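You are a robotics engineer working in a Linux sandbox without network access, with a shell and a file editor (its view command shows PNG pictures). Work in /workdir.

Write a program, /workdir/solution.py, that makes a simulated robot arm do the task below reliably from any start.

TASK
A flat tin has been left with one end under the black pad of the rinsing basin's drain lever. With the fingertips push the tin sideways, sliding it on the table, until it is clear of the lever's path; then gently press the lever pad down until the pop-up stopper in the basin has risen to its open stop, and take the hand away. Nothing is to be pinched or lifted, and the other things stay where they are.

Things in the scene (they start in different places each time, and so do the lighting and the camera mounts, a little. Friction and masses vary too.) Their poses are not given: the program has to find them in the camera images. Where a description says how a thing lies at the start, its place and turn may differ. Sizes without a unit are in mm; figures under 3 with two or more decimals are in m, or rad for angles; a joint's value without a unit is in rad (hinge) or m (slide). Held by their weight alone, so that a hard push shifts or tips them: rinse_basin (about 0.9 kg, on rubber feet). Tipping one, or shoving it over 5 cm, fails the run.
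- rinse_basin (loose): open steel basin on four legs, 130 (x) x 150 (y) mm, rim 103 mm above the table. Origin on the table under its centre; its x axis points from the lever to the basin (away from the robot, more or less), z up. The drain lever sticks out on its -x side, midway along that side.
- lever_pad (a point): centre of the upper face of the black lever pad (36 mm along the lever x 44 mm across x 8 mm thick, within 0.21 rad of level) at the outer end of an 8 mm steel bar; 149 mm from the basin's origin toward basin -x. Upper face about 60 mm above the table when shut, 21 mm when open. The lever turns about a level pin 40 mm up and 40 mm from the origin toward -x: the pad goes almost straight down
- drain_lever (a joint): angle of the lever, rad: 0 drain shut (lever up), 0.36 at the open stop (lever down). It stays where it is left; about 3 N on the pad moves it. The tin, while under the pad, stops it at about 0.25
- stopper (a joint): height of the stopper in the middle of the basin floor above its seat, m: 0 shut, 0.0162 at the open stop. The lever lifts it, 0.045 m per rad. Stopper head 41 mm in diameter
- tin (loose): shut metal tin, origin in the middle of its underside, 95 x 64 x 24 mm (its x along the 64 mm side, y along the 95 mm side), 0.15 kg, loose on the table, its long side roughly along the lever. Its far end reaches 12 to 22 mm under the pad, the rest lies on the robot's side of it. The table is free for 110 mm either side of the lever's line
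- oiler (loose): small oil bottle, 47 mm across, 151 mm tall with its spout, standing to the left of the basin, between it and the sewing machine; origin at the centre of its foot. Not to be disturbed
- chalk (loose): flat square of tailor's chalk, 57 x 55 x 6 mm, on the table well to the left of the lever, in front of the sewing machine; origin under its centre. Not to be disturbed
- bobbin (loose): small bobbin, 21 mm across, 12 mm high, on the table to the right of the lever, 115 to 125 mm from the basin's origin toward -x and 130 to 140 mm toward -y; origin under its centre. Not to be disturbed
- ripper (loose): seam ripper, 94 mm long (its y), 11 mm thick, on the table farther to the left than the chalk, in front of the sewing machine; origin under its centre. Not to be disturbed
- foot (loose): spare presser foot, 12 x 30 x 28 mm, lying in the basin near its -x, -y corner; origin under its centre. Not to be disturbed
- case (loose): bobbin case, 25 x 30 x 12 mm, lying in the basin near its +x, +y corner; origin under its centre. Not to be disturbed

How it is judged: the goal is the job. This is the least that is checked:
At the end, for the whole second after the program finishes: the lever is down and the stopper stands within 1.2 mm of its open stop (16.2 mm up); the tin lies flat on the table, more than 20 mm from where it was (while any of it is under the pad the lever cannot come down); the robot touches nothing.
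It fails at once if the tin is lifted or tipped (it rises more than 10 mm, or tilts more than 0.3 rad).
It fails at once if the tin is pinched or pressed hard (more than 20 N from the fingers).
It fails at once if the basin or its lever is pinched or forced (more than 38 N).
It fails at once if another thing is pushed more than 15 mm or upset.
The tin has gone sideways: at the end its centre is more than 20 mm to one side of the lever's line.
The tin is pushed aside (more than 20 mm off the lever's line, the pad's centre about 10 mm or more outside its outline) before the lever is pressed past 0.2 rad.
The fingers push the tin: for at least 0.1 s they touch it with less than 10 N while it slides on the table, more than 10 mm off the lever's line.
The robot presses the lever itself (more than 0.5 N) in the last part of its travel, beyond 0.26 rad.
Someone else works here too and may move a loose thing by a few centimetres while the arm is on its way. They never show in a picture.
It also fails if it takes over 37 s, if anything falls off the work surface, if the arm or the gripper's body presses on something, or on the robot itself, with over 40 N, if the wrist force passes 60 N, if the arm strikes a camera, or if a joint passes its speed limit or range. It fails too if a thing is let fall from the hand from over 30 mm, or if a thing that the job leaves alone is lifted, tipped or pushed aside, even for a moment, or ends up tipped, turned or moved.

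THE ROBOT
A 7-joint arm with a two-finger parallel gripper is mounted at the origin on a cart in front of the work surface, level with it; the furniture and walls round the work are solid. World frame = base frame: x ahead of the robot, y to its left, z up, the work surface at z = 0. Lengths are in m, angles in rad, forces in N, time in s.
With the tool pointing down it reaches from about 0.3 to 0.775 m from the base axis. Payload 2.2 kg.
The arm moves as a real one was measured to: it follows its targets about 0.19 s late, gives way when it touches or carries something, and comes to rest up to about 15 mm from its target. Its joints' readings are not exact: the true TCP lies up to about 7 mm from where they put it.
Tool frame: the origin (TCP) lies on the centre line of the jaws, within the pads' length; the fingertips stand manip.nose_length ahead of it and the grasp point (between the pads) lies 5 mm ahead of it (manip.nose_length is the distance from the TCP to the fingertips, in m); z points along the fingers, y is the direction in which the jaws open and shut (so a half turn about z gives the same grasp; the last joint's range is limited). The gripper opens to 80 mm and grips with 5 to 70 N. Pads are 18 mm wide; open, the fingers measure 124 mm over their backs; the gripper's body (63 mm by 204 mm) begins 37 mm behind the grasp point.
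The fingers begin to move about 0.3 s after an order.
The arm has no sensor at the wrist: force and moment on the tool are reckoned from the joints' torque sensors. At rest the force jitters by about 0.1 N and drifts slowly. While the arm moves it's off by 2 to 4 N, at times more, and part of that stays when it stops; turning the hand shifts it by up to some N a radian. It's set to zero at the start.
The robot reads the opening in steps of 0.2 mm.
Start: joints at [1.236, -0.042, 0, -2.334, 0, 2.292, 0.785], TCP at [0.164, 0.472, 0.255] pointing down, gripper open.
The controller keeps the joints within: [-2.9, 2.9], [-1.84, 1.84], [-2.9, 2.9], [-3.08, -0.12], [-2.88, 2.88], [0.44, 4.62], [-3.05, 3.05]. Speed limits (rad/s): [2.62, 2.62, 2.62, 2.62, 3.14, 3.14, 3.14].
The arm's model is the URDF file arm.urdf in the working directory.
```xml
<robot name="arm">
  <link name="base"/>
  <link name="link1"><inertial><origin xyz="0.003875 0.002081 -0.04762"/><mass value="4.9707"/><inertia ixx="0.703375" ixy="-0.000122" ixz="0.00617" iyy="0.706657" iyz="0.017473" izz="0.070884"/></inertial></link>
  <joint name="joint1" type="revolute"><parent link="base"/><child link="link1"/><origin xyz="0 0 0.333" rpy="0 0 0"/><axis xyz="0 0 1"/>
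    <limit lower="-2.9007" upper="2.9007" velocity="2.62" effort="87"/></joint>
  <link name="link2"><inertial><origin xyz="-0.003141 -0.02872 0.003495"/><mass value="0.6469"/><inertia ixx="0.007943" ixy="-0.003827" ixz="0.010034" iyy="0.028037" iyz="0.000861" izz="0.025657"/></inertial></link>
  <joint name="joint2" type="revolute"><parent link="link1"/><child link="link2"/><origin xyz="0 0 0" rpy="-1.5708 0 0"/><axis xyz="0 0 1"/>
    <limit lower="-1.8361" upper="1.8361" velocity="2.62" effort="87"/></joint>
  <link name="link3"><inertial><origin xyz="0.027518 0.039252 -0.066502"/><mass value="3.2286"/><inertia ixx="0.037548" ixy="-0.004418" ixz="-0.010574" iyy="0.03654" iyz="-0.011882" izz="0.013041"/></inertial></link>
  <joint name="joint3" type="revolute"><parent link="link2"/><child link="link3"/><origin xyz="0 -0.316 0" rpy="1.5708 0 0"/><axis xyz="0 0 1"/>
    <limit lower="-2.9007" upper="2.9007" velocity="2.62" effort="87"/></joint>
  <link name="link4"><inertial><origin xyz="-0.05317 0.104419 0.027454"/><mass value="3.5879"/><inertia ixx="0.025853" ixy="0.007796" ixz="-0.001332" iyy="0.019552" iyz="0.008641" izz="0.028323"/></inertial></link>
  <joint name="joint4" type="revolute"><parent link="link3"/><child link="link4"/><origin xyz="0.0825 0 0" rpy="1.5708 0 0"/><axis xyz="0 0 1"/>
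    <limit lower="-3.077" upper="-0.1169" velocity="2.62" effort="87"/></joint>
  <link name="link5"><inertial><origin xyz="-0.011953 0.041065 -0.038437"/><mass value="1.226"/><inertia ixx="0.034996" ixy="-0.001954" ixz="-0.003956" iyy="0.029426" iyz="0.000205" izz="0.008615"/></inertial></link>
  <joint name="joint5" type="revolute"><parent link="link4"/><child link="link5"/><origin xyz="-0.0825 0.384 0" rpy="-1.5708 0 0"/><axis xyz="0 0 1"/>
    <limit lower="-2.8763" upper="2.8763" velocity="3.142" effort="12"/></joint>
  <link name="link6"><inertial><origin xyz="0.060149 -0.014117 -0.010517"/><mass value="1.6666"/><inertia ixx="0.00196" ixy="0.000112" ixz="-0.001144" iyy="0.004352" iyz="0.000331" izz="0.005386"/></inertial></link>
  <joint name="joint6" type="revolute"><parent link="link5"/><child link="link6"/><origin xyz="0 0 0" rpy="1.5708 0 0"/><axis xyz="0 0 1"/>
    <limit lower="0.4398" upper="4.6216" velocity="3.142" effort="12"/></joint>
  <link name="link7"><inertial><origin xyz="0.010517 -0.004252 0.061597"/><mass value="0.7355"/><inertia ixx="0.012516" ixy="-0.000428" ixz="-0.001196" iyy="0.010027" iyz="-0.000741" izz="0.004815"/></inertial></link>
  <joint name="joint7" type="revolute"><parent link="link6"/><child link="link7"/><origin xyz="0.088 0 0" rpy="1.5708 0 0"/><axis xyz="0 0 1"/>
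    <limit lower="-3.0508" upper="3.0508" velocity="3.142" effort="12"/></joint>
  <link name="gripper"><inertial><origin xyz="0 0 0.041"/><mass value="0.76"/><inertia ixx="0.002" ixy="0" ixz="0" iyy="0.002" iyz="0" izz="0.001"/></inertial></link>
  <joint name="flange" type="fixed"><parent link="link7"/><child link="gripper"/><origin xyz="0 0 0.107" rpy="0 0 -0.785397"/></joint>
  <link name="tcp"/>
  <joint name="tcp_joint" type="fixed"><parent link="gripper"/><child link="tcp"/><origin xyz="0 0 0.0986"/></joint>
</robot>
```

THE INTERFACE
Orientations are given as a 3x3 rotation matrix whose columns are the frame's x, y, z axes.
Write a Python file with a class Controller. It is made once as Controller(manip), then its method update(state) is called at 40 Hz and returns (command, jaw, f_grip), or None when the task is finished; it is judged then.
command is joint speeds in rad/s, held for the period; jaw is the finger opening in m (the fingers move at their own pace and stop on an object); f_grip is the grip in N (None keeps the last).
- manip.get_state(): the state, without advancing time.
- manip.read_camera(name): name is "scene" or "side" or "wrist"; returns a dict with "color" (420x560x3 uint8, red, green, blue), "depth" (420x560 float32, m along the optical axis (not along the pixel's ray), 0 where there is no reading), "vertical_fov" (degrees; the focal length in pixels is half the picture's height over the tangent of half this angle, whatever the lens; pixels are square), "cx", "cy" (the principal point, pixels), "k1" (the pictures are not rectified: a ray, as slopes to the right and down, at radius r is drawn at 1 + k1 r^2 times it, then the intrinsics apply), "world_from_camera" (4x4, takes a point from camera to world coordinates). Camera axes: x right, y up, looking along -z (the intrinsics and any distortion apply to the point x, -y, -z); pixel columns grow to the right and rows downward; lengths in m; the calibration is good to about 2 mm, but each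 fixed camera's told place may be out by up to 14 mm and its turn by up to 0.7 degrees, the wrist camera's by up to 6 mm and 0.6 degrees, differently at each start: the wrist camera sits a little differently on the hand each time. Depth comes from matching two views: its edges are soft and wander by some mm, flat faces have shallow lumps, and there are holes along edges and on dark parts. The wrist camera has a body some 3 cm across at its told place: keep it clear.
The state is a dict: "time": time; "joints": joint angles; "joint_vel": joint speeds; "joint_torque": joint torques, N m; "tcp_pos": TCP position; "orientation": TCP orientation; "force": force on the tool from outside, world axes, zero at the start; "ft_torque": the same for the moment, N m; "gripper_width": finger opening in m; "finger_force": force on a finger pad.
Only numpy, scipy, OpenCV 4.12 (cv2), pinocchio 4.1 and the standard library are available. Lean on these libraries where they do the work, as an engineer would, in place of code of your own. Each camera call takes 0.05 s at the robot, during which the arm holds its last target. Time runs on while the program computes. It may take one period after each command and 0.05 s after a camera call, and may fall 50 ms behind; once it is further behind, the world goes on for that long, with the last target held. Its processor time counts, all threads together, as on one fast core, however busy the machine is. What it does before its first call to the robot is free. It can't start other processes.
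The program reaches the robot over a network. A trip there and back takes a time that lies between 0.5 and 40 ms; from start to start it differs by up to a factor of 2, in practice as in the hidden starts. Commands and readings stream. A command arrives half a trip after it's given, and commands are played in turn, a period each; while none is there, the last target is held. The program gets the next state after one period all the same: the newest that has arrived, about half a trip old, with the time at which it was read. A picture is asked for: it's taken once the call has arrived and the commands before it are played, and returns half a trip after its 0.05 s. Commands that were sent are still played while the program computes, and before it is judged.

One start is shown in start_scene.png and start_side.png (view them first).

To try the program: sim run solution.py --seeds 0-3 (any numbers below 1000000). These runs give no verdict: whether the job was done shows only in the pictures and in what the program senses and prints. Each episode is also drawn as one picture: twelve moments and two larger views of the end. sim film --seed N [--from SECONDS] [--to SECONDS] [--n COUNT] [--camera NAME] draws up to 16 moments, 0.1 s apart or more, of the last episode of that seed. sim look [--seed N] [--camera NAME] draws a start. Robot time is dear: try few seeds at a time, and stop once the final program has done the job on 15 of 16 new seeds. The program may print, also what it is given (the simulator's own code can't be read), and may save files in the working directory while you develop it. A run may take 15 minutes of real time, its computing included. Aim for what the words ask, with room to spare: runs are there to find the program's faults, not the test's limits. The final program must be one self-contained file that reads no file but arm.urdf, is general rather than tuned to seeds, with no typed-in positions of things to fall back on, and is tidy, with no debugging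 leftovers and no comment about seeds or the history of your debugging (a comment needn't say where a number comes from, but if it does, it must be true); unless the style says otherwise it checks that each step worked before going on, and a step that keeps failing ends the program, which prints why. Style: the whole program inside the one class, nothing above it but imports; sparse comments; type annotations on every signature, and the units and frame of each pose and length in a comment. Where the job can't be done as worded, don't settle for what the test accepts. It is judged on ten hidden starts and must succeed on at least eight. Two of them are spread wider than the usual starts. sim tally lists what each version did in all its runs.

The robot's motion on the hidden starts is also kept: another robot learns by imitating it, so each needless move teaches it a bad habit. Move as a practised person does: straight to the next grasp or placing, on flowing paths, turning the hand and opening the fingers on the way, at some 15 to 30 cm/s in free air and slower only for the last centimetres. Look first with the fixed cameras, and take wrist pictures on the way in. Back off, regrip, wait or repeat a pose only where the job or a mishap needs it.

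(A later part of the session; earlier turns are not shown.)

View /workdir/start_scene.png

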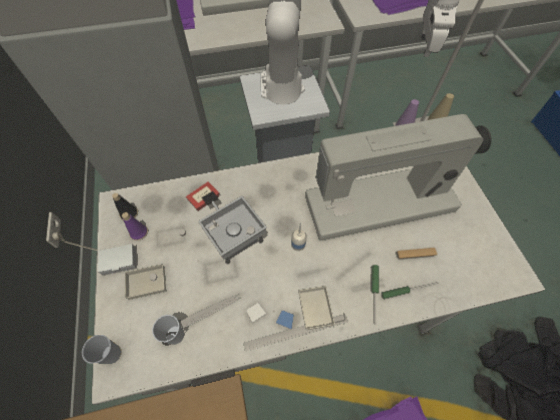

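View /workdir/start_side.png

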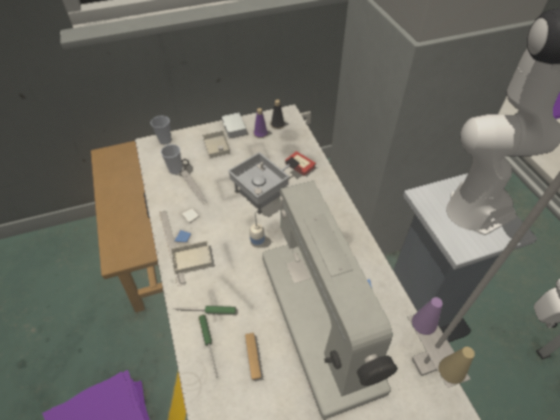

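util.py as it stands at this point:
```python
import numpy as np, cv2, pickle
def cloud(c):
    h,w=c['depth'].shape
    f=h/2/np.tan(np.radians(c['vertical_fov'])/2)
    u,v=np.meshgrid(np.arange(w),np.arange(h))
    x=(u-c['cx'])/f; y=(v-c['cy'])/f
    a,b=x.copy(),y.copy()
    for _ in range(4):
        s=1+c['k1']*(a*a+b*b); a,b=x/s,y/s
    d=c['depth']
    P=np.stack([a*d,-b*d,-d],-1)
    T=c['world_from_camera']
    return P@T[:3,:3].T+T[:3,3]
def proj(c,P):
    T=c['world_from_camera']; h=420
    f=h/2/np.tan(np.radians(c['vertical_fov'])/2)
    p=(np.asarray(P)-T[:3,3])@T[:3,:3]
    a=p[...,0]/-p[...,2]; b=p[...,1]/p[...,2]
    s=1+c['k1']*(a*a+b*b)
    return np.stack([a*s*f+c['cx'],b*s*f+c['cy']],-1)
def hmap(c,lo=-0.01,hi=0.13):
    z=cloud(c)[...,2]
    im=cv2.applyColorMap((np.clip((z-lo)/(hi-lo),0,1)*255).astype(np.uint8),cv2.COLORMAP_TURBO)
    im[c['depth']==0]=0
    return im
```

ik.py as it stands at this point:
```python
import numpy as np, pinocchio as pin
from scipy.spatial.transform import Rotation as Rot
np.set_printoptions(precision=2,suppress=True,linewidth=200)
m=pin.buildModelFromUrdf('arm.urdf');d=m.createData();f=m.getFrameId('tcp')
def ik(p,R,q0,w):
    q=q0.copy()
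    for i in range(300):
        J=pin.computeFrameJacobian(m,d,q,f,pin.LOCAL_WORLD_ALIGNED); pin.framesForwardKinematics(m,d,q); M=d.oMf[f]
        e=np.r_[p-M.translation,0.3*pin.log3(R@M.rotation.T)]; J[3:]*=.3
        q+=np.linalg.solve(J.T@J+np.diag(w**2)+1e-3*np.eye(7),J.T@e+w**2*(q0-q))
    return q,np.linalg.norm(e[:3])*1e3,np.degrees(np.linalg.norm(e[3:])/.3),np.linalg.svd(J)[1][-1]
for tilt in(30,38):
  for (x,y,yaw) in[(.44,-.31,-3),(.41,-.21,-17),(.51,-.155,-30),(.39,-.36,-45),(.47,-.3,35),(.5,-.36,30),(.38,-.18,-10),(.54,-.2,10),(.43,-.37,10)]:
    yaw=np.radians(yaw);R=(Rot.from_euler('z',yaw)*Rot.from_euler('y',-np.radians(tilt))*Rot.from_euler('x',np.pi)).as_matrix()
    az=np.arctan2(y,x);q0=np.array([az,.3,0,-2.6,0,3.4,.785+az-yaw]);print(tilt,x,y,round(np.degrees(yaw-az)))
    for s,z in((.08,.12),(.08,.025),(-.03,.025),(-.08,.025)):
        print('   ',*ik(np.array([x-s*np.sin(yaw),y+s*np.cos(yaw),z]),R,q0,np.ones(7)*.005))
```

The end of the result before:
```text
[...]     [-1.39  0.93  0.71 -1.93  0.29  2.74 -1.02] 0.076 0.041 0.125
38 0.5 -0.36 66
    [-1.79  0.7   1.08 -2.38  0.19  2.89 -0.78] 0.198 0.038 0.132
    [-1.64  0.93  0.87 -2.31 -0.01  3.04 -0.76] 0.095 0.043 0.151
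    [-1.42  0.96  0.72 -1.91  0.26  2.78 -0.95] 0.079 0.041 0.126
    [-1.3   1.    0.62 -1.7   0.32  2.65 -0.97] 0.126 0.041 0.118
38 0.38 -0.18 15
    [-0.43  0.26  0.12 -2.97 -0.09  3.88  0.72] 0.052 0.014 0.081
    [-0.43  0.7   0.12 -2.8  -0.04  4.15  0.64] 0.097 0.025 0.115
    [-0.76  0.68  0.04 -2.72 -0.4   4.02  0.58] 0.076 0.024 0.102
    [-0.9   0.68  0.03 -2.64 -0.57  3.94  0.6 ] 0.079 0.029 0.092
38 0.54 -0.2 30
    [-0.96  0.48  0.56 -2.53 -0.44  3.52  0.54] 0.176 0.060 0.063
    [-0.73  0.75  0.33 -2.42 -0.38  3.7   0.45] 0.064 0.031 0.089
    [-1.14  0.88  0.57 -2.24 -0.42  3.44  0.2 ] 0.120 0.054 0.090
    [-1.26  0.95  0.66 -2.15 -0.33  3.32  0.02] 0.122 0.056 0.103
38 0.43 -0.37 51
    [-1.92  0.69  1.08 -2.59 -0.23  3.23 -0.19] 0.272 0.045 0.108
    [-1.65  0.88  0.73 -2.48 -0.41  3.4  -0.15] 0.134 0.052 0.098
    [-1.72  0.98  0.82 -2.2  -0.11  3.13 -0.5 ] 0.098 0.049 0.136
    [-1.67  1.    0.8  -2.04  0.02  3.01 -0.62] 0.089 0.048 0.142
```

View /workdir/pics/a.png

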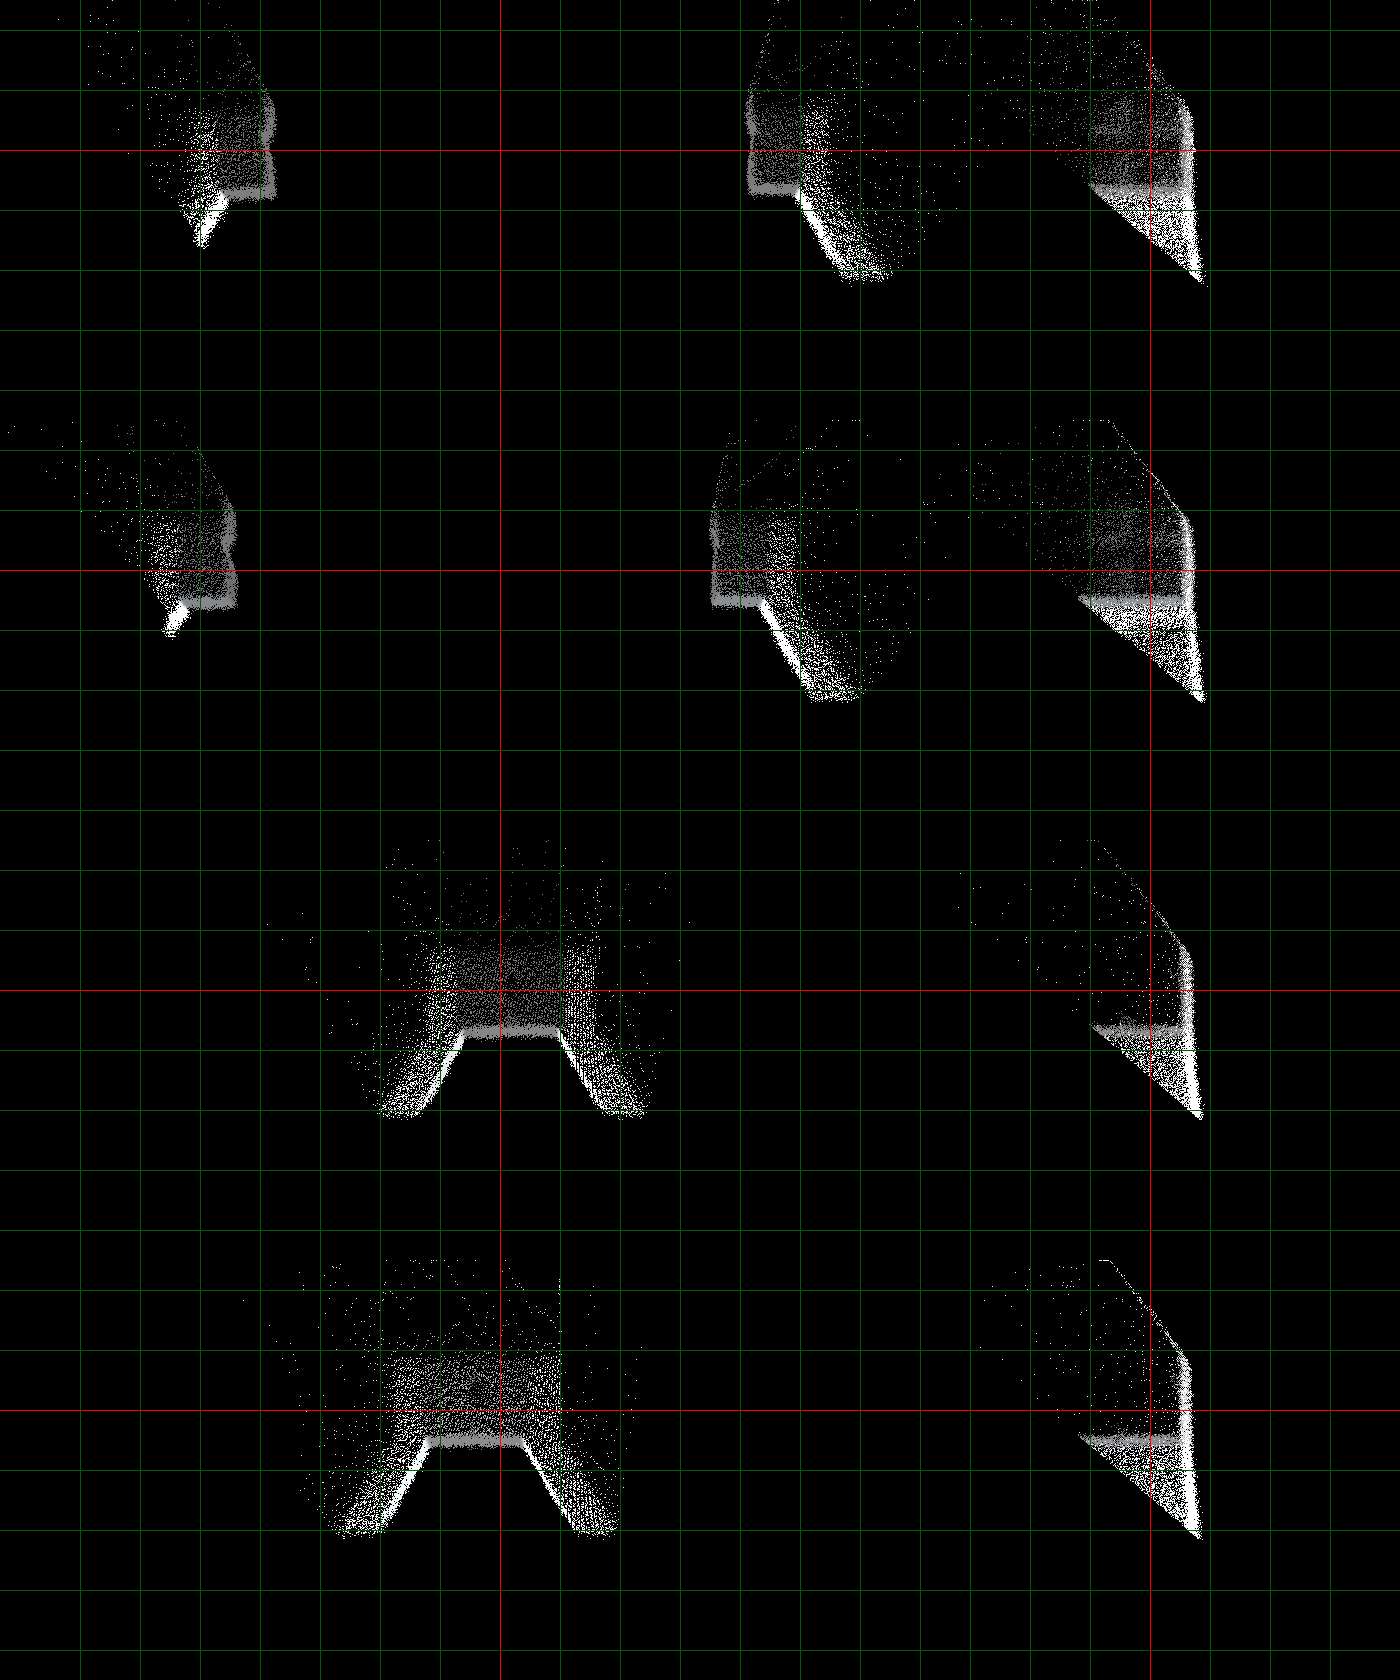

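```bash
cd /workdir; sed -i 's/np.ones(7)\*.005/np.array([.001,.001,.03,.001,.004,.001,.001])/; s/for tilt in(30,38)/for tilt in(35,)/; s/0,3.4,.785+az-yaw/np.clip(az-yaw,-1,1),3.7,.785/' ik.py; python3 ik.py | sed -E 's/([0-9]\.[0-9]{3})[0-9]+/\1/g'
cat > v.py <<'E'
from util import *
np.set_printoptions(precision=1,suppress=True,linewidth=200)
log,pics=pickle.load(open(f'data/p1_411.pkl','rb'))
t=np.array([s['time'] for s,_,_ in log]);q=np.array([s['joints'] for s,_,_ in log]);qc=np.array([x for _,x,_ in log])
im=np.full((1400,1500,3),255,np.uint8)
for j in range(7):
    lo,hi=qc[:,j].min(),qc[:,j].max()
    for y,c in((q,(0,0,255)),(qc,(0,0,0))):
        cv2.polylines(im,[np.c_[t*200,j*200+190-(y[:,j]-lo)/(hi-lo)*180].astype(np.int32)],False,c)
for j in range(7):
    v=np.gradient(q[:,j],t); k=(t<3.2)&(np.abs(v)>.03)
    A=np.c_[v,np.sign(v),np.gradient(v,t)][k]; e=(np.r_[qc[:1,j],qc[:-1,j]]-q[:,j])[k]
    print(j,np.linalg.lstsq(A,e,rcond=None)[0]*1e3)
print(np.diff(t)[55:100]*1e3)
for s,qq,p in log[160:215:2]: print(s['time'],p*1e3,s['tcp_pos']*1e3)
E
python3 v.py
```

```text
35 0.44 -0.31 32
    [-0.77  0.37  0.   -2.55 -1.    3.6   1.11] 0.068 0.024 0.040
    [-0.71  0.67  0.   -2.49 -0.64  3.77  0.76] 0.005 0.002 0.077
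    [-0.96  0.76  0.   -2.17 -1.2   3.65  1.13] 0.089 0.033 0.040
    [-1.03  0.84 -0.01 -1.93 -1.57  3.64  1.47] 0.154 0.057 0.034
35 0.41 -0.21 10
    [-0.3   0.26 -0.   -2.83 -0.01  3.7   0.79] 0.012 0.006 0.070
    [-0.3   0.65 -0.   -2.69 -0.    3.95  0.79] 0.008 0.004 0.109
    [-0.67  0.65  0.   -2.64 -0.31  3.89  0.71] 0.007 0.003 0.098
    [-0.83  0.66  0.   -2.58 -0.47  3.83  0.71] 0.017 0.007 0.089
35 0.51 -0.155 -13
    [ 0.11  0.46 -0.01 -2.35  1.1   3.52  0.25] 0.190 0.070 0.030
    [ 0.05  0.72 -0.01 -2.32  0.65  3.67  0.69] 0.036 0.016 0.070
    [-0.26  0.68 -0.   -2.47  0.26  3.76  0.79] 0.002 0.001 0.094
    [-0.4   0.67  0.   -2.5   0.12  3.78  0.79] 0.005 0.003 0.099
35 0.39 -0.36 -2
    [-0.45  0.39 -0.01 -2.53  0.48  3.55  0.61] 0.050 0.023 0.053
    [-0.49  0.69 -0.   -2.43  0.3   3.73  0.78] 0.014 0.007 0.091
    [-0.81  0.68  0.   -2.48 -0.02  3.76  0.78] 0.003 0.001 0.099
    [-0.96  0.68  0.   -2.46 -0.17  3.75  0.78] 0.010 0.005 0.096
35 0.47 -0.3 68
    [-0.86  0.59 -0.01 -2.06 -2.11  3.88  1.57] 0.061 0.024 0.080
    [-0.88  0.81 -0.01 -2.03 -1.91  3.8   1.29] 0.071 0.026 0.065
    [-0.85  1.07 -0.02 -1.4  -2.24  3.99  1.77] 0.067 0.025 0.075
    [-0.84  1.28 -0.03 -0.94 -2.36  4.14  2.  ] 0.101 0.026 0.045
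35 0.5 -0.36 66
    [-0.86  0.71 -0.02 -1.79 -2.19  3.92  1.78] 0.059 0.025 0.083
    [-0.88  0.91 -0.02 -1.75 -2.04  3.85  1.56] 0.072 0.027 0.071
    [-0.87  1.3  -0.03 -0.9  -2.36  4.13  2.07] 0.117 0.028 0.041
    [-0.85  1.57 -0.11 -0.35 -2.37  4.3   2.27] 27.994 2.337 0.016
35 0.38 -0.18 15
    [-0.32  0.21 -0.   -2.96 -0.14  3.78  0.78] 0.010 0.004 0.074
    [-0.3   0.65 -0.   -2.8  -0.09  4.07  0.74] 0.009 0.003 0.111
    [-0.71  0.64  0.   -2.72 -0.41  3.95  0.63] 0.007 0.003 0.097
    [-0.87  0.65  0.   -2.65 -0.58  3.87  0.64] 0.019 0.008 0.086
35 0.54 -0.2 30
    [-0.51  0.44  0.01 -2.4  -1.11  3.55  1.28] 0.114 0.041 0.032
    [-0.44  0.7   0.   -2.37 -0.68  3.7   0.86] 0.012 0.005 0.070
    [-0.68  0.82  0.   -2.01 -1.34  3.6   1.35] 0.144 0.054 0.030
    [-0.73  0.91 -0.02 -1.73 -1.74  3.64  1.74] 0.195 0.071 0.035
35 0.43 -0.37 51
    [-0.96  0.51 -0.01 -2.2  -1.8   3.71  1.56] 0.097 0.035 0.048
    [-0.97  0.74 -0.   -2.23 -1.4   3.7   1.08] 0.063 0.023 0.042
    [-1.02  0.95 -0.02 -1.64 -2.    3.79  1.74] 0.097 0.036 0.061
    [-1.03  1.1  -0.03 -1.31 -2.19  3.9   1.98] 0.100 0.034 0.063
0 [187.3  16.2  15.8]
1 [234.9  23.9  28.8]
2 [195.7  -1.7  17.5]
3 [223.   17.8  22.9]
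4 [192.4  15.1  13. ]
5 [193.6  26.3  13.1]
6 [205.7  15.5  13.9]
[25. 25. 25. 25. 25. 25. 25. 25. 75. 25. 25. 25. 25. 25. 25. 25. 25. 25. 25. 25. 25. 25. 25. 25. 25. 25. 25. 25. 25. 25. 25. 25. 25. 75. 25. 25. 25. 25. 25. 25. 25. 25. 25. 25. 25.]
4.2583 [ 445.4 -137.3  130. ] [ 442.2 -137.2  129.1]
4.3083 [ 445.4 -137.3  129.5] [ 442.2 -137.2  129.1]
4.3583 [ 445.4 -137.3  127.9] [ 442.2 -137.2  129.1]
4.4083 [ 445.4 -137.3  124.9] [ 442.2 -137.1  129.1]
4.4583 [ 445.4 -137.3  120.3] [ 442.1 -137.   129. ]
4.5083 [ 445.4 -137.3  114.2] [ 441.9 -136.7  128.6]
4.5583 [ 445.4 -137.3  107. ] [ 441.4 -136.2  127.7]
4.6083 [ 445.4 -137.3   99.1] [ 440.7 -135.4  125.8]
4.6583 [ 445.4 -137.3   90.9] [ 439.9 -134.9  122.8]
4.7083 [ 445.4 -137.3   83. ] [ 439.2 -134.9  118.5]
4.8083 [ 445.4 -137.3   75.8] [ 438.  -135.4  106.2]
4.8583 [ 445.4 -137.3   69.7] [ 437.6 -135.5   99.5]
4.9083 [ 445.4 -137.3   65.1] [ 437.5 -135.6   93. ]
4.9583 [ 445.4 -137.3   62.1] [ 437.5 -135.9   86.6]
5.0083 [ 445.4 -137.3   60.5] [ 437.7 -136.    80.3]
5.0583 [ 445.4 -137.3   60. ] [ 437.8 -136.1   74.4]
5.1083 [ 445.4 -137.3   60. ] [ 438.  -136.    69.2]
5.1583 [ 445.4 -137.3   60. ] [ 438.2 -135.9   64.9]
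5.2083 [ 445.4 -137.3   60. ] [ 438.6 -135.7   61.8]
5.2583 [ 445.4 -137.3   60. ] [ 439.  -135.7   59.8]
5.3083 [ 445.4 -137.3   60. ] [ 439.5 -135.6   58.8]
5.3583 [ 445.4 -137.3   60. ] [ 440.  -135.7   58.5]
5.4083 [ 445.4 -137.3   60. ] [ 440.6 -135.8   58.7]
5.4583 [ 445.4 -137.3   60. ] [ 441.  -135.8   58.9]
5.5083 [ 445.4 -137.3   60. ] [ 441.4 -135.8   59.1]
5.5583 [ 445.4 -137.3   60. ] [ 441.6 -135.7   59.2]
5.6083 [ 445.4 -137.3   60. ] [ 441.7 -135.7   59.3]
5.7083 [ 445.4 -137.3   60. ] [ 441.8 -135.7   59.3]
```

```bash
cd /workdir; cat > ik2.py <<'E'
exec(open('ik.py').read().split('for tilt')[0])
def elbow(q):
    pin.forwardKinematics(m,d,q); return np.r_[d.oMi[4].translation, d.oMi[5].translation[2]]
tilt=33
for w3 in (.006,.009):
  for (x,y,yaw) in[(.44,-.31,-3),(.51,-.155,-30),(.47,-.3,35),(.5,-.36,30),(.45,-.42,35),(.54,-.2,10),(.43,-.37,10)]:
    yaw=np.radians(yaw);R=(Rot.from_euler('z',yaw)*Rot.from_euler('y',-np.radians(tilt))*Rot.from_euler('x',np.pi)).as_matrix()
    az=np.arctan2(y,x);q0=np.array([az,.5,0,-2.5,0,3.6,.785]);print(w3,x,y,round(np.degrees(yaw-az)))
    for s,z in((.08,.12),(.08,.025),(-.03,.025),(-.08,.025)):
        r=ik(np.array([x-s*np.sin(yaw),y+s*np.cos(yaw),z]),R,q0,np.array([w3,.003,w3,.003,.003,.003,.001]))
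        print('   ',*r,elbow(r[0]))
E
python3 ik2.py | sed -E 's/([0-9]\.[0-9]{3})[0-9]+/\1/g'
```

```text
0.006 0.44 -0.31 32
    [-0.76  0.37 -0.01 -2.51 -1.11  3.56  1.23] 0.134 0.044 0.032 [ 0.14 -0.13  0.6   0.25]
    [-0.73  0.65  0.03 -2.49 -0.63  3.71  0.76] 0.035 0.014 0.073 [ 0.19 -0.17  0.53  0.15]
    [-0.82  0.77 -0.14 -2.12 -1.3   3.68  1.3 ] 0.118 0.041 0.041 [ 0.18 -0.21  0.5   0.16]
    [-1.51  0.85  0.61 -2.24 -0.43  3.29  0.13] 0.172 0.065 0.091 [ 0.06 -0.28  0.49  0.16]
0.006 0.51 -0.155 -13
    [ 0.16  0.46 -0.06 -2.3   1.28  3.46  0.08] 0.405 0.144 0.018 [0.21 0.03 0.58 0.26]
    [-0.    0.71  0.05 -2.3   0.74  3.63  0.57] 0.069 0.025 0.062 [0.27 0.   0.52 0.15]
    [-0.24  0.66 -0.02 -2.47  0.26  3.7   0.8 ] 0.013 0.005 0.090 [ 0.25 -0.06  0.53  0.15]
    [-0.35  0.65 -0.06 -2.5   0.07  3.73  0.85] 0.007 0.001 0.096 [ 0.24 -0.09  0.53  0.15]
0.006 0.47 -0.3 68
    [-0.6   0.59 -0.29 -2.07 -1.99  3.96  1.52] 0.074 0.025 0.086 [ 0.19 -0.16  0.55  0.26]
    [-0.62  0.82 -0.28 -2.05 -1.75  3.93  1.25] 0.082 0.027 0.074 [ 0.22 -0.18  0.49  0.15]
    [-0.59  1.09 -0.39 -1.44 -1.92  4.13  1.65] 0.128 0.031 0.075 [ 0.24 -0.2   0.41  0.17]
    [-0.62  1.31 -0.46 -1.   -1.94  4.27  1.88] 0.290 0.052 0.046 [ 0.24 -0.22  0.34  0.18]
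0.006 0.5 -0.36 66
    [-0.61  0.72 -0.31 -1.81 -2.02  4.02  1.7 ] 0.081 0.027 0.088 [ 0.2  -0.17  0.52  0.26]
    [-0.62  0.93 -0.31 -1.78 -1.83  3.98  1.49] 0.096 0.030 0.076 [ 0.23 -0.2   0.46  0.16]
    [-0.65  1.33 -0.46 -0.95 -1.94  4.25  1.95] 0.333 0.058 0.041 [ 0.24 -0.23  0.34  0.18]
    [-0.71  1.6  -0.77 -0.43 -1.7   4.38  2.19] 24.855 2.626 0.012 [ 0.2  -0.25  0.27  0.2 ]
0.006 0.45 -0.42 78
    [-0.75  0.8  -0.34 -1.68 -2.12  4.17  1.61] 0.079 0.024 0.098 [ 0.19 -0.21  0.5   0.26]
    [-0.75  1.01 -0.36 -1.62 -1.96  4.12  1.45] 0.097 0.027 0.087 [ 0.21 -0.23  0.44  0.16]
    [-0.79  1.55 -0.68 -0.55 -1.81  4.46  1.98] 7.551 1.061 0.002 [ 0.19 -0.26  0.28  0.18]
    [-0.86  1.69 -0.77 -0.2  -1.74  4.5   2.16] 69.326 1.721 0.039 [ 0.16 -0.27  0.24  0.19]
0.006 0.54 -0.2 30
    [-0.58  0.43  0.08 -2.36 -1.24  3.48  1.39] 0.265 0.092 0.021 [ 0.18 -0.11  0.59  0.25]
    [-0.49  0.69  0.06 -2.37 -0.65  3.63  0.82] 0.045 0.018 0.067 [ 0.24 -0.12  0.53  0.15]
    [-1.05  0.82  0.46 -2.2  -0.67  3.36  0.51] 0.180 0.071 0.067 [ 0.17 -0.23  0.5   0.15]
    [-1.17  0.87  0.61 -2.14 -0.22  3.25 -0.  ] 0.128 0.055 0.106 [ 0.15 -0.25  0.48  0.16]
0.006 0.43 -0.37 51
    [-0.74  0.52 -0.23 -2.18 -1.78  3.78  1.61] 0.101 0.035 0.056 [ 0.15 -0.17  0.57  0.26]
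    [-1.5   0.79  0.55 -2.39 -0.94  3.36  0.43] 0.323 0.107 0.049 [ 0.06 -0.27  0.51  0.15]
    [-1.5   0.82  0.72 -2.17  0.46  3.07 -0.87] 0.124 0.051 0.100 [ 0.07 -0.27  0.5   0.2 ]
    [-1.04  0.73  0.24 -1.94  1.07  2.75 -1.26] 0.041 0.024 0.085 [ 0.15 -0.22  0.52  0.22]
0.009 0.44 -0.31 32
    [-0.72  0.37 -0.05 -2.51 -1.13  3.57  1.25] 0.139 0.045 0.032 [ 0.14 -0.13  0.6   0.25]
    [-0.69  0.65 -0.01 -2.49 -0.66  3.72  0.8 ] 0.043 0.015 0.072 [ 0.2  -0.17  0.53  0.15]
    [-0.8   0.77 -0.16 -2.12 -1.3   3.69  1.32] 0.125 0.041 0.042 [ 0.18 -0.21  0.5   0.16]
    [-1.51  0.85  0.58 -2.23 -0.57  3.29  0.25] 0.418 0.154 0.081 [ 0.06 -0.28  0.49  0.16]
0.009 0.51 -0.155 -13
    [-0.07  0.47  0.19 -2.26  1.38  3.55 -0.08] 0.203 0.069 0.025 [0.22 0.   0.58 0.26]
    [-0.06  0.71  0.12 -2.29  0.8   3.65  0.49] 0.092 0.030 0.060 [ 0.27 -0.01  0.52  0.15]
    [-0.26  0.66  0.   -2.47  0.27  3.71  0.78] 0.016 0.006 0.090 [ 0.25 -0.07  0.53  0.15]
    [-0.36  0.65 -0.06 -2.5   0.07  3.73  0.85] 0.014 0.002 0.096 [ 0.24 -0.09  0.53  0.15]
0.009 0.47 -0.3 68
    [-0.67  0.58 -0.21 -2.07 -2.03  3.93  1.55] 0.080 0.025 0.084 [ 0.18 -0.16  0.55  0.26]
    [-0.67  0.81 -0.22 -2.04 -1.79  3.89  1.26] 0.093 0.028 0.071 [ 0.21 -0.19  0.49  0.15]
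    [-0.67  1.07 -0.27 -1.43 -2.02  4.07  1.69] 0.140 0.033 0.075 [ 0.23 -0.21  0.41  0.17]
    [-0.7   1.28 -0.3  -0.98 -2.11  4.21  1.93] 0.318 0.055 0.045 [ 0.23 -0.23  0.35  0.18]
0.009 0.5 -0.36 66
    [-0.69  0.71 -0.22 -1.8  -2.09  3.98  1.74] 0.087 0.028 0.086 [ 0.19 -0.18  0.52  0.26]
    [-0.69  0.91 -0.22 -1.77 -1.9   3.93  1.52] 0.105 0.032 0.074 [ 0.22 -0.21  0.46  0.16]
    [-0.73  1.3  -0.3  -0.93 -2.11  4.19  2.  ] 0.364 0.062 0.041 [ 0.23 -0.24  0.34  0.18]
    [-0.68  1.48 -0.6  -0.65 -1.84  4.32  2.08] 25.042 2.558 0.010 [ 0.22 -0.24  0.29  0.19]
0.009 0.45 -0.42 78
    [-0.83  0.79 -0.23 -1.67 -2.2   4.13  1.66] 0.087 0.024 0.097 [ 0.18 -0.22  0.5   0.26]
    [-0.83  0.99 -0.25 -1.61 -2.06  4.07  1.5 ] 0.106 0.028 0.086 [ 0.19 -0.24  0.44  0.16]
    [-0.84  1.52 -0.46 -0.54 -2.03  4.41  2.01] 7.815 1.098 0.002 [ 0.19 -0.26  0.28  0.18]
    [-0.86  1.68 -0.66 -0.21 -1.86  4.5   2.16] 72.020 1.115 0.040 [ 0.16 -0.27  0.23  0.19]
0.009 0.54 -0.2 30
    [-0.46  0.44 -0.05 -2.34 -1.3   3.52  1.48] 0.201 0.070 0.024 [ 0.19 -0.1   0.58  0.26]
    [-0.44  0.69  0.   -2.36 -0.71  3.64  0.89] 0.054 0.020 0.065 [ 0.24 -0.11  0.52  0.15]
    [-1.    0.82  0.36 -2.12 -1.06  3.37  0.9 ] 0.642 0.243 0.037 [ 0.18 -0.22  0.49  0.15]
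    [-1.17  0.88  0.6  -2.14 -0.25  3.25  0.03] 0.293 0.120 0.104 [ 0.15 -0.25  0.48  0.16]
0.009 0.43 -0.37 51
    [-0.79  0.51 -0.17 -2.18 -1.81  3.76  1.62] 0.108 0.036 0.054 [ 0.15 -0.17  0.57  0.26]
    [-0.83  0.74 -0.14 -2.2  -1.43  3.74  1.18] 0.107 0.035 0.047 [ 0.18 -0.21  0.51  0.15]
    [-0.8   0.64  0.04 -2.05  1.38  2.7  -1.45] 0.046 0.022 0.083 [ 0.18 -0.18  0.54  0.23]
    [-0.85  0.71  0.03 -1.92  1.23  2.65 -1.33] 0.036 0.019 0.092 [ 0.18 -0.2   0.52  0.22]
```

```bash
cd /workdir; cat > solution.py <<'E'
from collections.abc import Generator
from types import SimpleNamespace
from typing import Any

import cv2
import numpy as np
import pinocchio as pin
from scipy.optimize import least_squares


class Controller:
    """Slides the tin from under the drain lever with shut fingers, then presses the lever down.

    Lengths are in m, angles in rad, times in s, forces in N. Positions are in the base frame
    unless a comment says otherwise. A flat pose is (x, y, yaw) on the table, in the base frame.
    The tip is the point midway between the fingertips; the tip frame has the tool's axes.
    """

    DT = 0.025
    LAG = 0.21

    # Sizes, m, along each thing's own x, y (and z).
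    TIN = np.array([0.064, 0.095, 0.024])
    PAD = np.array([0.036, 0.044, 0.008])
    BASIN = np.array([0.130, 0.150])
    LEVER_REACH = 0.149  # m, from the basin's origin to the pad's centre
    PAD_SHUT, PAD_OPEN = 0.060, 0.0205  # m, the pad's upper face above the table

    # The hand, m, in the tip frame.
    FINGER = np.array([0.009, 0.015])  # half sizes of the shut fingertips along x, y
    HAND_BOXES = (((-0.010, -0.022, -0.046), (0.010, 0.022, -0.018)),
                  ((-0.032, -0.102, -0.112), (0.032, 0.102, -0.046)),
                  ((0.032, -0.005, -0.110), (0.093, 0.030, -0.076)),
                  ((-0.050, -0.050, -0.220), (0.050, 0.050, -0.112)))

    # The hand leans back by TILT so that its body passes behind the pad and its camera
    # stays off the basin.
    TILT = 0.61
    HOVER_HEIGHT, PUSH_HEIGHT = 0.11, 0.015  # m, tip above the table
    START_GAP = 0.014  # m, finger to tin before the push
    PAD_MARGIN = 0.014  # m, tin to pad after the push
    SWING_RADIUS = 0.37  # m from the base axis, midway to the work

    # The obstacle map: cell size, layer thickness and lower corner (x, y), m, base frame.
    CELL, LAYER = 0.005, 0.01
    MAP_CORNER, MAP_SHAPE = np.array([0.2, -0.7]), (140, 220)

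    def __init__(self, manip: Any) -> None:
        self.manip = manip
        self.model = pin.buildModelFromUrdf("arm.urdf")
        self.data = self.model.createData()
        tcp = self.model.frames[self.model.getFrameId("tcp")]
        nose = pin.SE3(np.eye(3), np.array([0.0, 0.0, manip.nose_length]))
        self.tip_frame = self.model.addFrame(
            pin.Frame("tip", tcp.parentJoint, tcp.placement * nose, pin.FrameType.OP_FRAME))
        self.data = self.model.createData()
        self.hand_points = np.vstack([self._box_surface(*box) for box in self.HAND_BOXES])
        self.rays: dict[str, np.ndarray] = {}
        self.script = self._job()

    def update(self, state: dict) -> tuple[np.ndarray, float, float] | None:
        self.state = state
        try:
            next(self.script)
        except StopIteration:
            return None
        return self._servo(), 0.0, 10.0

    # ---- seeing

    def _shoot(self, name: str) -> SimpleNamespace:
        """A picture with its points and rays (base frame) and heights above the table."""
        shot = self.manip.read_camera(name)
        step = 2 if name == "wrist" else 1
        if name not in self.rays:
            rows, cols = shot["depth"].shape
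            focal = rows / 2 / np.tan(np.radians(shot["vertical_fov"]) / 2)
            u, v = np.meshgrid(np.arange(0, cols, step), np.arange(0, rows, step))
            x, y = (u - shot["cx"]) / focal, (v - shot["cy"]) / focal
            scale = 1 + shot["k1"] * (x * x + y * y)
            scale = 1 + shot["k1"] * (x * x + y * y) / scale ** 2
            self.rays[name] = np.dstack([x / scale, -y / scale, -np.ones_like(x)]).astype(np.float32)
        return SimpleNamespace(
            color=shot["color"][::step, ::step].astype(np.float32), rays=self.rays[name],
            depth=np.ascontiguousarray(shot["depth"][::step, ::step]),
            pose=np.array(shot["world_from_camera"]))

    def _calibrate_wrist(self) -> None:
        """Finds the wrist camera's true offset from the open fingers, with the arm at rest."""
        view = self._shoot("wrist")
        tip_from_world = self._fk(self.state["joints"]).inverse().homogeneous
        self.told_mount = tip_from_world @ view.pose  # tip frame from camera, as told
        eye = self.told_mount[:3, 3]
        near = (view.depth > 0) & (view.depth < 0.16)
        rays = view.rays[near] @ self.told_mount[:3, :3].T
        points = eye + rays * view.depth[near][:, None]  # m, tip frame
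        jaw = self.state["gripper_width"] / 2
        error = np.zeros(3)
        for _ in range(3):
            seen = points - error
            face = (np.abs(np.abs(seen[:, 1]) - jaw - 0.008) < 0.004) & (np.abs(seen[:, 2] + 0.012) < 0.005)
            if face.sum() < 20:
                raise RuntimeError("the wrist camera does not show the fingers")
            front = np.median(points[face, 0])
            outline = eye + rays * ((front - eye[0]) / rays[:, :1])
            ends, backs = [], []
            for side in (1, -1):
                finger = outline[side * outline[:, 1] > 0]
                strip = finger[np.abs(side * (finger[:, 1] - error[1]) - jaw - 0.007) < 0.004]
                ends.append(np.percentile(strip[:, 2], 99.5))
                band = finger[np.abs(finger[:, 2] - ends[-1] + 0.007) < 0.004]
                backs.append(side * np.percentile(side * band[:, 1], 99))
            error = np.array([front - self.FINGER[0], np.mean(backs), np.mean(ends)])
        self.mount = self.told_mount.copy()
        self.mount[:3, 3] -= error

    def _view(self, name: str) -> SimpleNamespace:
        """A levelled picture: rays, points and eye in the base frame, with z above the table."""
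        view = self._shoot(name)
        view.valid = view.depth > 0
        view.hand = np.zeros_like(view.valid)
        pivot = None
        if name == "wrist":
            hand = view.pose @ np.linalg.inv(self.told_mount)
            view.pose, pivot = hand @ self.mount, hand[:3, 3]
            local = self._apply(self.mount, view.rays * view.depth[..., None])
            fingers = (view.valid & (local[..., 2] < 0.002) & (local[..., 0] < 0.016)
                       & (np.abs(local[..., 1]) < 0.03))
            view.hand = cv2.dilate(fingers.astype(np.uint8), np.ones((7, 7), np.uint8)) > 0
            view.valid &= ~view.hand
        sparse = (view.rays[::3, ::3] * view.depth[::3, ::3, None])[view.valid[::3, ::3]]
        points = self._apply(view.pose, sparse)
        points = points[(points[:, 0] > 0.3) & (np.hypot(points[:, 0], points[:, 1]) < 0.95)]
        plane, basis = np.zeros(3), np.c_[points[:, :2], np.ones(len(points))]
        for band in (0.04, 0.015, 0.007, 0.004):
            flat = np.abs(points[:, 2] - basis @ plane) < band
            if flat.sum() < 200:
                raise RuntimeError(f"the {name} camera does not show the table")
            plane = np.linalg.solve(basis[flat].T @ basis[flat], basis[flat].T @ points[flat, 2])
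        pivot = view.pose[:3, 3] if pivot is None else pivot
        level = np.eye(4)
        level[:3, :3] = pin.exp3(np.array([-plane[1], plane[0], 0.0]))
        view.table = plane @ [pivot[0], pivot[1], 1.0]  # m, the table's z as the arm reckons it
        level[:3, 3] = pivot - level[:3, :3] @ pivot - [0, 0, view.table]
        pose = level @ view.pose
        view.eye, view.tip = pose[:3, 3], pivot - [0, 0, view.table]
        view.rays = cv2.transform(view.rays, pose[:3, :3])
        view.points = view.eye.astype(np.float32) + view.rays * view.depth[..., None]
        view.height = np.where(view.valid, view.points[..., 2], np.nan)
        return view

    def _fit_box(self, view: SimpleNamespace, mask: np.ndarray, hidden: np.ndarray, size: np.ndarray,
                 top: float, guesses: list[np.ndarray]) -> np.ndarray | None:
        """Flat pose of a box, `top` m above the table, whose silhouette matches the mask's."""
        hull = np.zeros(mask.shape, np.uint8)
        cv2.polylines(hull, [cv2.convexHull(cv2.findNonZero(mask.astype(np.uint8)))], True, 1)
        outline = (hull > 0) & (cv2.dilate(mask.astype(np.uint8), None) > 0) & ~hidden
        outline[:2] = outline[-2:] = outline[:, :2] = outline[:, -2:] = False
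        rays = view.rays[outline].astype(float)
        if len(rays) < 25:
            return None
        rays = rays[::len(rays) // 120 + 1]
        levels = top - size[2] * np.array([0.0, 0.5, 1.0])
        hits = view.eye[:2] + rays[:, :2] / rays[:, 2:] * (levels - view.eye[2])[:, None, None]
        half_pixel = np.linalg.norm(view.rays[1, 0] - view.rays[0, 0]) * (view.eye[2] - top) / 2

        def misfit(pose: np.ndarray, guess: np.ndarray) -> np.ndarray:
            gaps = self._outside(hits, pose, size).min(axis=0) + half_pixel
            return np.r_[gaps, (pose - guess) * [0.02, 0.02, 0.002]]

        fits = [least_squares(misfit, guess, args=(guess,), loss="soft_l1", f_scale=0.001,
                              x_scale=[1, 1, 20], xtol=1e-4, max_nfev=15) for guess in guesses]
        best = fits[int(np.argmin([fit.cost for fit in fits]))]
        return best.x if np.percentile(np.abs(best.fun), 70) < 0.002 + half_pixel else None

    def _find_tin(self, view: SimpleNamespace, near: np.ndarray, guess: np.ndarray | None) -> np.ndarray | None:
        """Flat pose of the red tin within 0.2 m of `near` (x, y)."""
        red, green, blue = np.moveaxis(view.color, -1, 0)
        mask = ((red > 1.45 * green + 4) & (red > 1.45 * blue + 4) & ~view.hand & ~(view.height > 0.04)
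                & (np.linalg.norm(self._hit(view, self.TIN[2]) - near, axis=-1) < 0.2))
        mask = self._largest_blob(mask, np.abs(view.height - self.TIN[2]) < 0.006)
        if mask is None:
            return None
        top = mask & (view.height > self.TIN[2] / 2)
        centre, sides, degrees = cv2.minAreaRect(self._hit(view, self.TIN[2])[top].astype(np.float32))
        yaw = np.radians(degrees) + (np.pi / 2 if sides[0] > sides[1] else 0.0)
        guesses = [np.array([*centre, yaw])] if guess is None else [guess, np.array([*centre, guess[2]])]
        above = (view.height > 0.04) | view.hand | (view.color.max(axis=-1) < 30)
        hidden = cv2.dilate(above.astype(np.uint8), np.ones((5, 5), np.uint8)) > 0
        return self._fit_box(view, mask, hidden, self.TIN, self.TIN[2], guesses)

    def _find_pad(self, view: SimpleNamespace, guess: np.ndarray) -> tuple[np.ndarray, float] | None:
        """Flat pose of the black pad near `guess`, and its centre's height above the table, m."""
        grey = view.color.max(axis=-1)
        dark = (grey < 0.33 * np.median(grey[np.abs(view.height) < 0.004])) & ~view.hand
        dark &= ~(view.height < 0.006) & ~(view.height > 0.075)
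        dark = cv2.morphologyEx(dark.astype(np.uint8), cv2.MORPH_OPEN, np.ones((3, 3), np.uint8)) > 0
        close = view.valid & (np.linalg.norm(view.points[..., :2] - guess[:2], axis=-1) < 0.07)
        mask = self._largest_blob(dark, close)
        if mask is None:
            return None
        inner = (cv2.erode(mask.astype(np.uint8), np.ones((7, 7), np.uint8)) > 0) & view.valid
        if inner.sum() < 30:
            return None
        face = view.points[inner].astype(float)
        centre = np.median(face, axis=0)
        hidden = cv2.dilate(view.hand.astype(np.uint8), None) > 0
        pose = self._fit_box(view, mask, hidden, self.PAD, centre[2], [np.r_[centre[:2], guess[2]]])
        if pose is None:
            return None
        along = (face[:, :2] - pose[:2]) @ self._axes(pose[2])[:, 0]
        slope = np.interp(centre[2], [self.PAD_OPEN, self.PAD_SHUT], [0.21, -0.15])
        return pose, float(np.median(face[:, 2] - slope * along))

    def _find_basin(self, view: SimpleNamespace) -> np.ndarray | None:
        """Flat pose of the basin, its x axis pointing away from the robot."""
        heights = self._height_map(view)
        tray = ((heights > 0.06) & (heights < 0.125)).astype(np.uint8)
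        tray = cv2.morphologyEx(tray, cv2.MORPH_CLOSE, np.ones((3, 3), np.uint8))
        tray = cv2.morphologyEx(tray, cv2.MORPH_OPEN, cv2.getStructuringElement(cv2.MORPH_ELLIPSE, (11, 11)))
        best, least = None, 0.04
        for contour in cv2.findContours(tray, cv2.RETR_EXTERNAL, cv2.CHAIN_APPROX_NONE)[0]:
            cells = self.MAP_CORNER + (contour[:, 0, ::-1] + 0.5) * self.CELL
            centre, sides, degrees = cv2.minAreaRect(cells.astype(np.float32))
            error = np.abs(np.sort(sides) - self.BASIN).sum()
            if error < least:
                yaw = np.radians(degrees) + (np.pi / 2 if sides[0] > sides[1] else 0.0)
                best, least = np.array([*centre, (yaw + np.pi / 2) % np.pi - np.pi / 2]), error
        return best

    def _height_map(self, view: SimpleNamespace) -> np.ndarray:
        """Highest point in each cell, m above the table; -1 where nothing is seen."""
        depth = np.where(view.valid, view.depth, np.float32(np.nan))
        median = cv2.medianBlur(view.depth, 3)
        steep = cv2.morphologyEx(median, cv2.MORPH_GRADIENT, np.ones((3, 3), np.uint8)) > 0.04
        points = view.points[(np.abs(depth - median) < 0.01) & ~steep]
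        cells = np.floor((points[:, :2] - self.MAP_CORNER) / self.CELL).astype(int)
        inside = ((cells >= 0) & (cells < self.MAP_SHAPE)).all(axis=1)
        heights = np.full(self.MAP_SHAPE, -1.0, np.float32)
        np.maximum.at(heights, tuple(cells[inside].T), points[inside, 2])
        return heights

    # ---- geometry

    @staticmethod
    def _apply(transform: np.ndarray, points: np.ndarray) -> np.ndarray:
        return points @ transform[:3, :3].T.astype(points.dtype) + transform[:3, 3].astype(points.dtype)

    @staticmethod
    def _axes(yaw: float) -> np.ndarray:
        return np.array([[np.cos(yaw), -np.sin(yaw)], [np.sin(yaw), np.cos(yaw)]])

    @staticmethod
    def _hit(view: SimpleNamespace, height: float) -> np.ndarray:
        """Where (x, y) each pixel's ray is `height` m above the table."""
        return view.eye[:2] + view.rays[..., :2] / view.rays[..., 2:] * (height - view.eye[2])

    def _outside(self, points: np.ndarray, pose: np.ndarray, size: np.ndarray) -> np.ndarray:
        """How far, m, points (x, y) lie outside a rectangle at a flat pose; negative inside."""
        return (np.abs((points - pose[:2]) @ self._axes(pose[2])) - size[:2] / 2).max(axis=-1)

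    @staticmethod
    def _largest_blob(mask: np.ndarray, votes: np.ndarray) -> np.ndarray | None:
        count, labels = cv2.connectedComponents(mask.astype(np.uint8))
        tally = np.bincount(labels[mask & votes], minlength=count)
        return labels == tally.argmax() if tally.max() >= 40 else None

    @staticmethod
    def _box_surface(low: tuple, high: tuple) -> np.ndarray:
        ticks = [np.linspace(a, b, int((b - a) / 0.015) + 2) for a, b in zip(low, high)]
        grid = np.stack(np.meshgrid(*ticks), axis=-1).reshape(-1, 3)
        return grid[((grid == low) | (grid == high)).any(axis=1)]

    def _fk(self, joints: np.ndarray) -> pin.SE3:
        pin.forwardKinematics(self.model, self.data, joints)
        return pin.updateFramePlacement(self.model, self.data, self.tip_frame).copy()

    def _job(self): yield
E
cat > tp.py <<'E'
from util import *
import time, solution, glob
np.set_printoptions(precision=1,suppress=True,linewidth=200)
class M:
    nose_length=0.0136
    def read_camera(s,n): return s.d[n]
def F(p): return None if p is None else np.r_[p[:2]*1e3,np.degrees(p[2])]
for s in range(6):
    m=M(); m.d=pickle.load(open(f'data/s{s}.pkl','rb')); c=solution.Controller(m); c.state=m.d['state']
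    t=time.process_time(); c._calibrate_wrist(); t1=time.process_time()
    v=c._view('scene'); t2=time.process_time(); b=c._find_basin(v); t3=time.process_time()
    pad=b-np.r_[c._axes(b[2])[:,0]*.149,0]; tin=c._find_tin(v,pad[:2],None); t4=time.process_time()
    print(s,(c.told_mount-c.mount)[:3,3]*1e3,F(b),F(tin),(tin[:2]-b[:2])@c._axes(b[2])*1e3,np.diff([t,t1,t2,t3,t4])*1e3)
    if s==0: c0=c
for nm in('442','411'):
    log,pics=pickle.load(open(f'data/p1_{nm}.pkl','rb')); c=c0
    c.manip.d={'scene':pics[0][1]};v=c._view('scene');b=c._find_basin(v);pad=b-np.r_[c._axes(b[2])[:,0]*.149,0]; tin=c._find_tin(v,pad[:2],None)
    print(F(pad),F(tin))
    for n,cam,s0,s1 in pics:
        if n!='wrist': continue
        c.manip.d={n:cam}; t=time.process_time()
        v=c._view(n); t1=time.process_time(); T=c._find_tin(v,pad[:2],tin); t2=time.process_time();P=c._find_pad(v,pad);t3=time.process_time()
        print(round(s0['time'],2),v.tip*1e3,round(v.table*1e3,1),F(T),P and (F(P[0]),round(P[1]*1e3,1)),np.diff([t,t1,t2,t3])*1e3)
E
OMP_NUM_THREADS=1 OPENBLAS_NUM_THREADS=1 python3 tp.py
```

```text
0 [-3.1  1.6 -6.8] [ 642.5 -342.5    0. ] [ 449.7 -330.8  178.6] [-192.8   11.7] [ 4.9 17.  16.1 30. ]
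1 [-2.6 -4.4 -5.3] [ 686.5 -193.4    8.7] [ 488.9 -212.9    7.8] [-198.2   10.8] [ 3.3 13.4 11.8 25.5]
2 [-4.4  0.  -3.9] [ 666.8 -229.5   -9.5] [ 469.8 -205.8  164.5] [-198.2   -9. ] [ 3.1 13.9 12.2 25.4]
3 [ 0.6 -0.1 -6.8] [ 675.  -242.5    0. ] [ 476.3 -277.2   11.8] [-198.7  -34.7] [ 3.1 14.9 11.6 24.5]
4 [-4.7 -1.3  7.5] [ 685.3 -263.6  -32. ] [ 517.6 -153.1  154.8] [-200.8    4.8] [ 3.2  9.8 11.7 24.7]
5 [-1.7 -0.4  6.3] [ 665.4 -344.8   -4.4] [ 467.8 -328.2  167.1] [-198.3    1.4] [ 3.2  9.5 11.2 24. ]
[ 493.5 -342.5    0. ] [ 449.7 -330.8  178.6]
1.62 [287.3 207.3 191.8] -1.5 None None [4.3 2.5 4.3]
2.3 [375.9 -41.7 162. ] -1.4 None None [3.3 2.3 4.4]
2.83 [ 468.5 -151.3  183.1] -0.9 [ 461.1 -330.3  178.9] (array([ 504.4, -329.6,   -1.7]), 55.5) [ 3.3 10.2  8.2]
4.08 [ 500.2 -193.6  188.4] -0.7 [ 460.  -328.7  179.6] (array([ 504.5, -330.5,   -1.2]), 55.5) [ 3.3 12.8  7.6]
4.71 [ 502.1 -196.1  181.4] -0.6 [ 460.5 -328.6  180. ] (array([ 504.6, -330.2,   -1.1]), 55.4) [ 3.4 13.6  7.5]
5.61 [ 517.7 -197.6  142.4] -0.3 [ 459.5 -330.4  179.3] (array([ 505.1, -331.8,    0.1]), 55.4) [ 3.2 11.3  7.9]
7.36 [ 506.3 -290.6  197.7] -0.5 [ 457.6 -328.6  180.9] (array([ 502.3, -331.4,   -0.2]), 55.6) [ 3.2 11.3  6.8]
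[ 450.6 -253.4  -13.2] [ 399.9 -226.8  161.9]
1.62 [282.5 244.5 195.2] -5.4 None None [3.2 2.4 4.3]
2.3 [371.6  19.6 167.2] -5.5 [ 417.  -225.7  162. ] None [ 3.3 11.8  3.9]
2.83 [423.2 -92.7 136.6] -5.1 [ 415.1 -226.   161.2] (array([ 463.5, -245.6,   -8.8]), 61.1) [ 3.4 11.4  7.8]
4.08 [ 448.3 -140.3  122.1] -4.7 [ 415.  -227.2  161.1] (array([ 462.8, -249.4,  -11.7]), 61.3) [ 3.3 11.2  7.2]
4.71 [ 445.3 -137.9  111.6] -4.9 [ 414.6 -227.   161.2] (array([ 463. , -247.1,  -10.1]), 61.2) [ 3.3 11.   6.9]
5.61 [ 447.7 -138.6   52.6] -5.2 [ 413.8 -228.8  161.4] (array([ 463.3, -250.4,   -6.4]), 60.9) [ 3.5 12.1  8.8]
7.36 [ 418.3 -213.3   98.1] -5.6 [ 412.6 -226.   161.1] (array([ 460.5, -246.8,   -9.6]), 61.3) [ 3.5 10.4  7.3]
```

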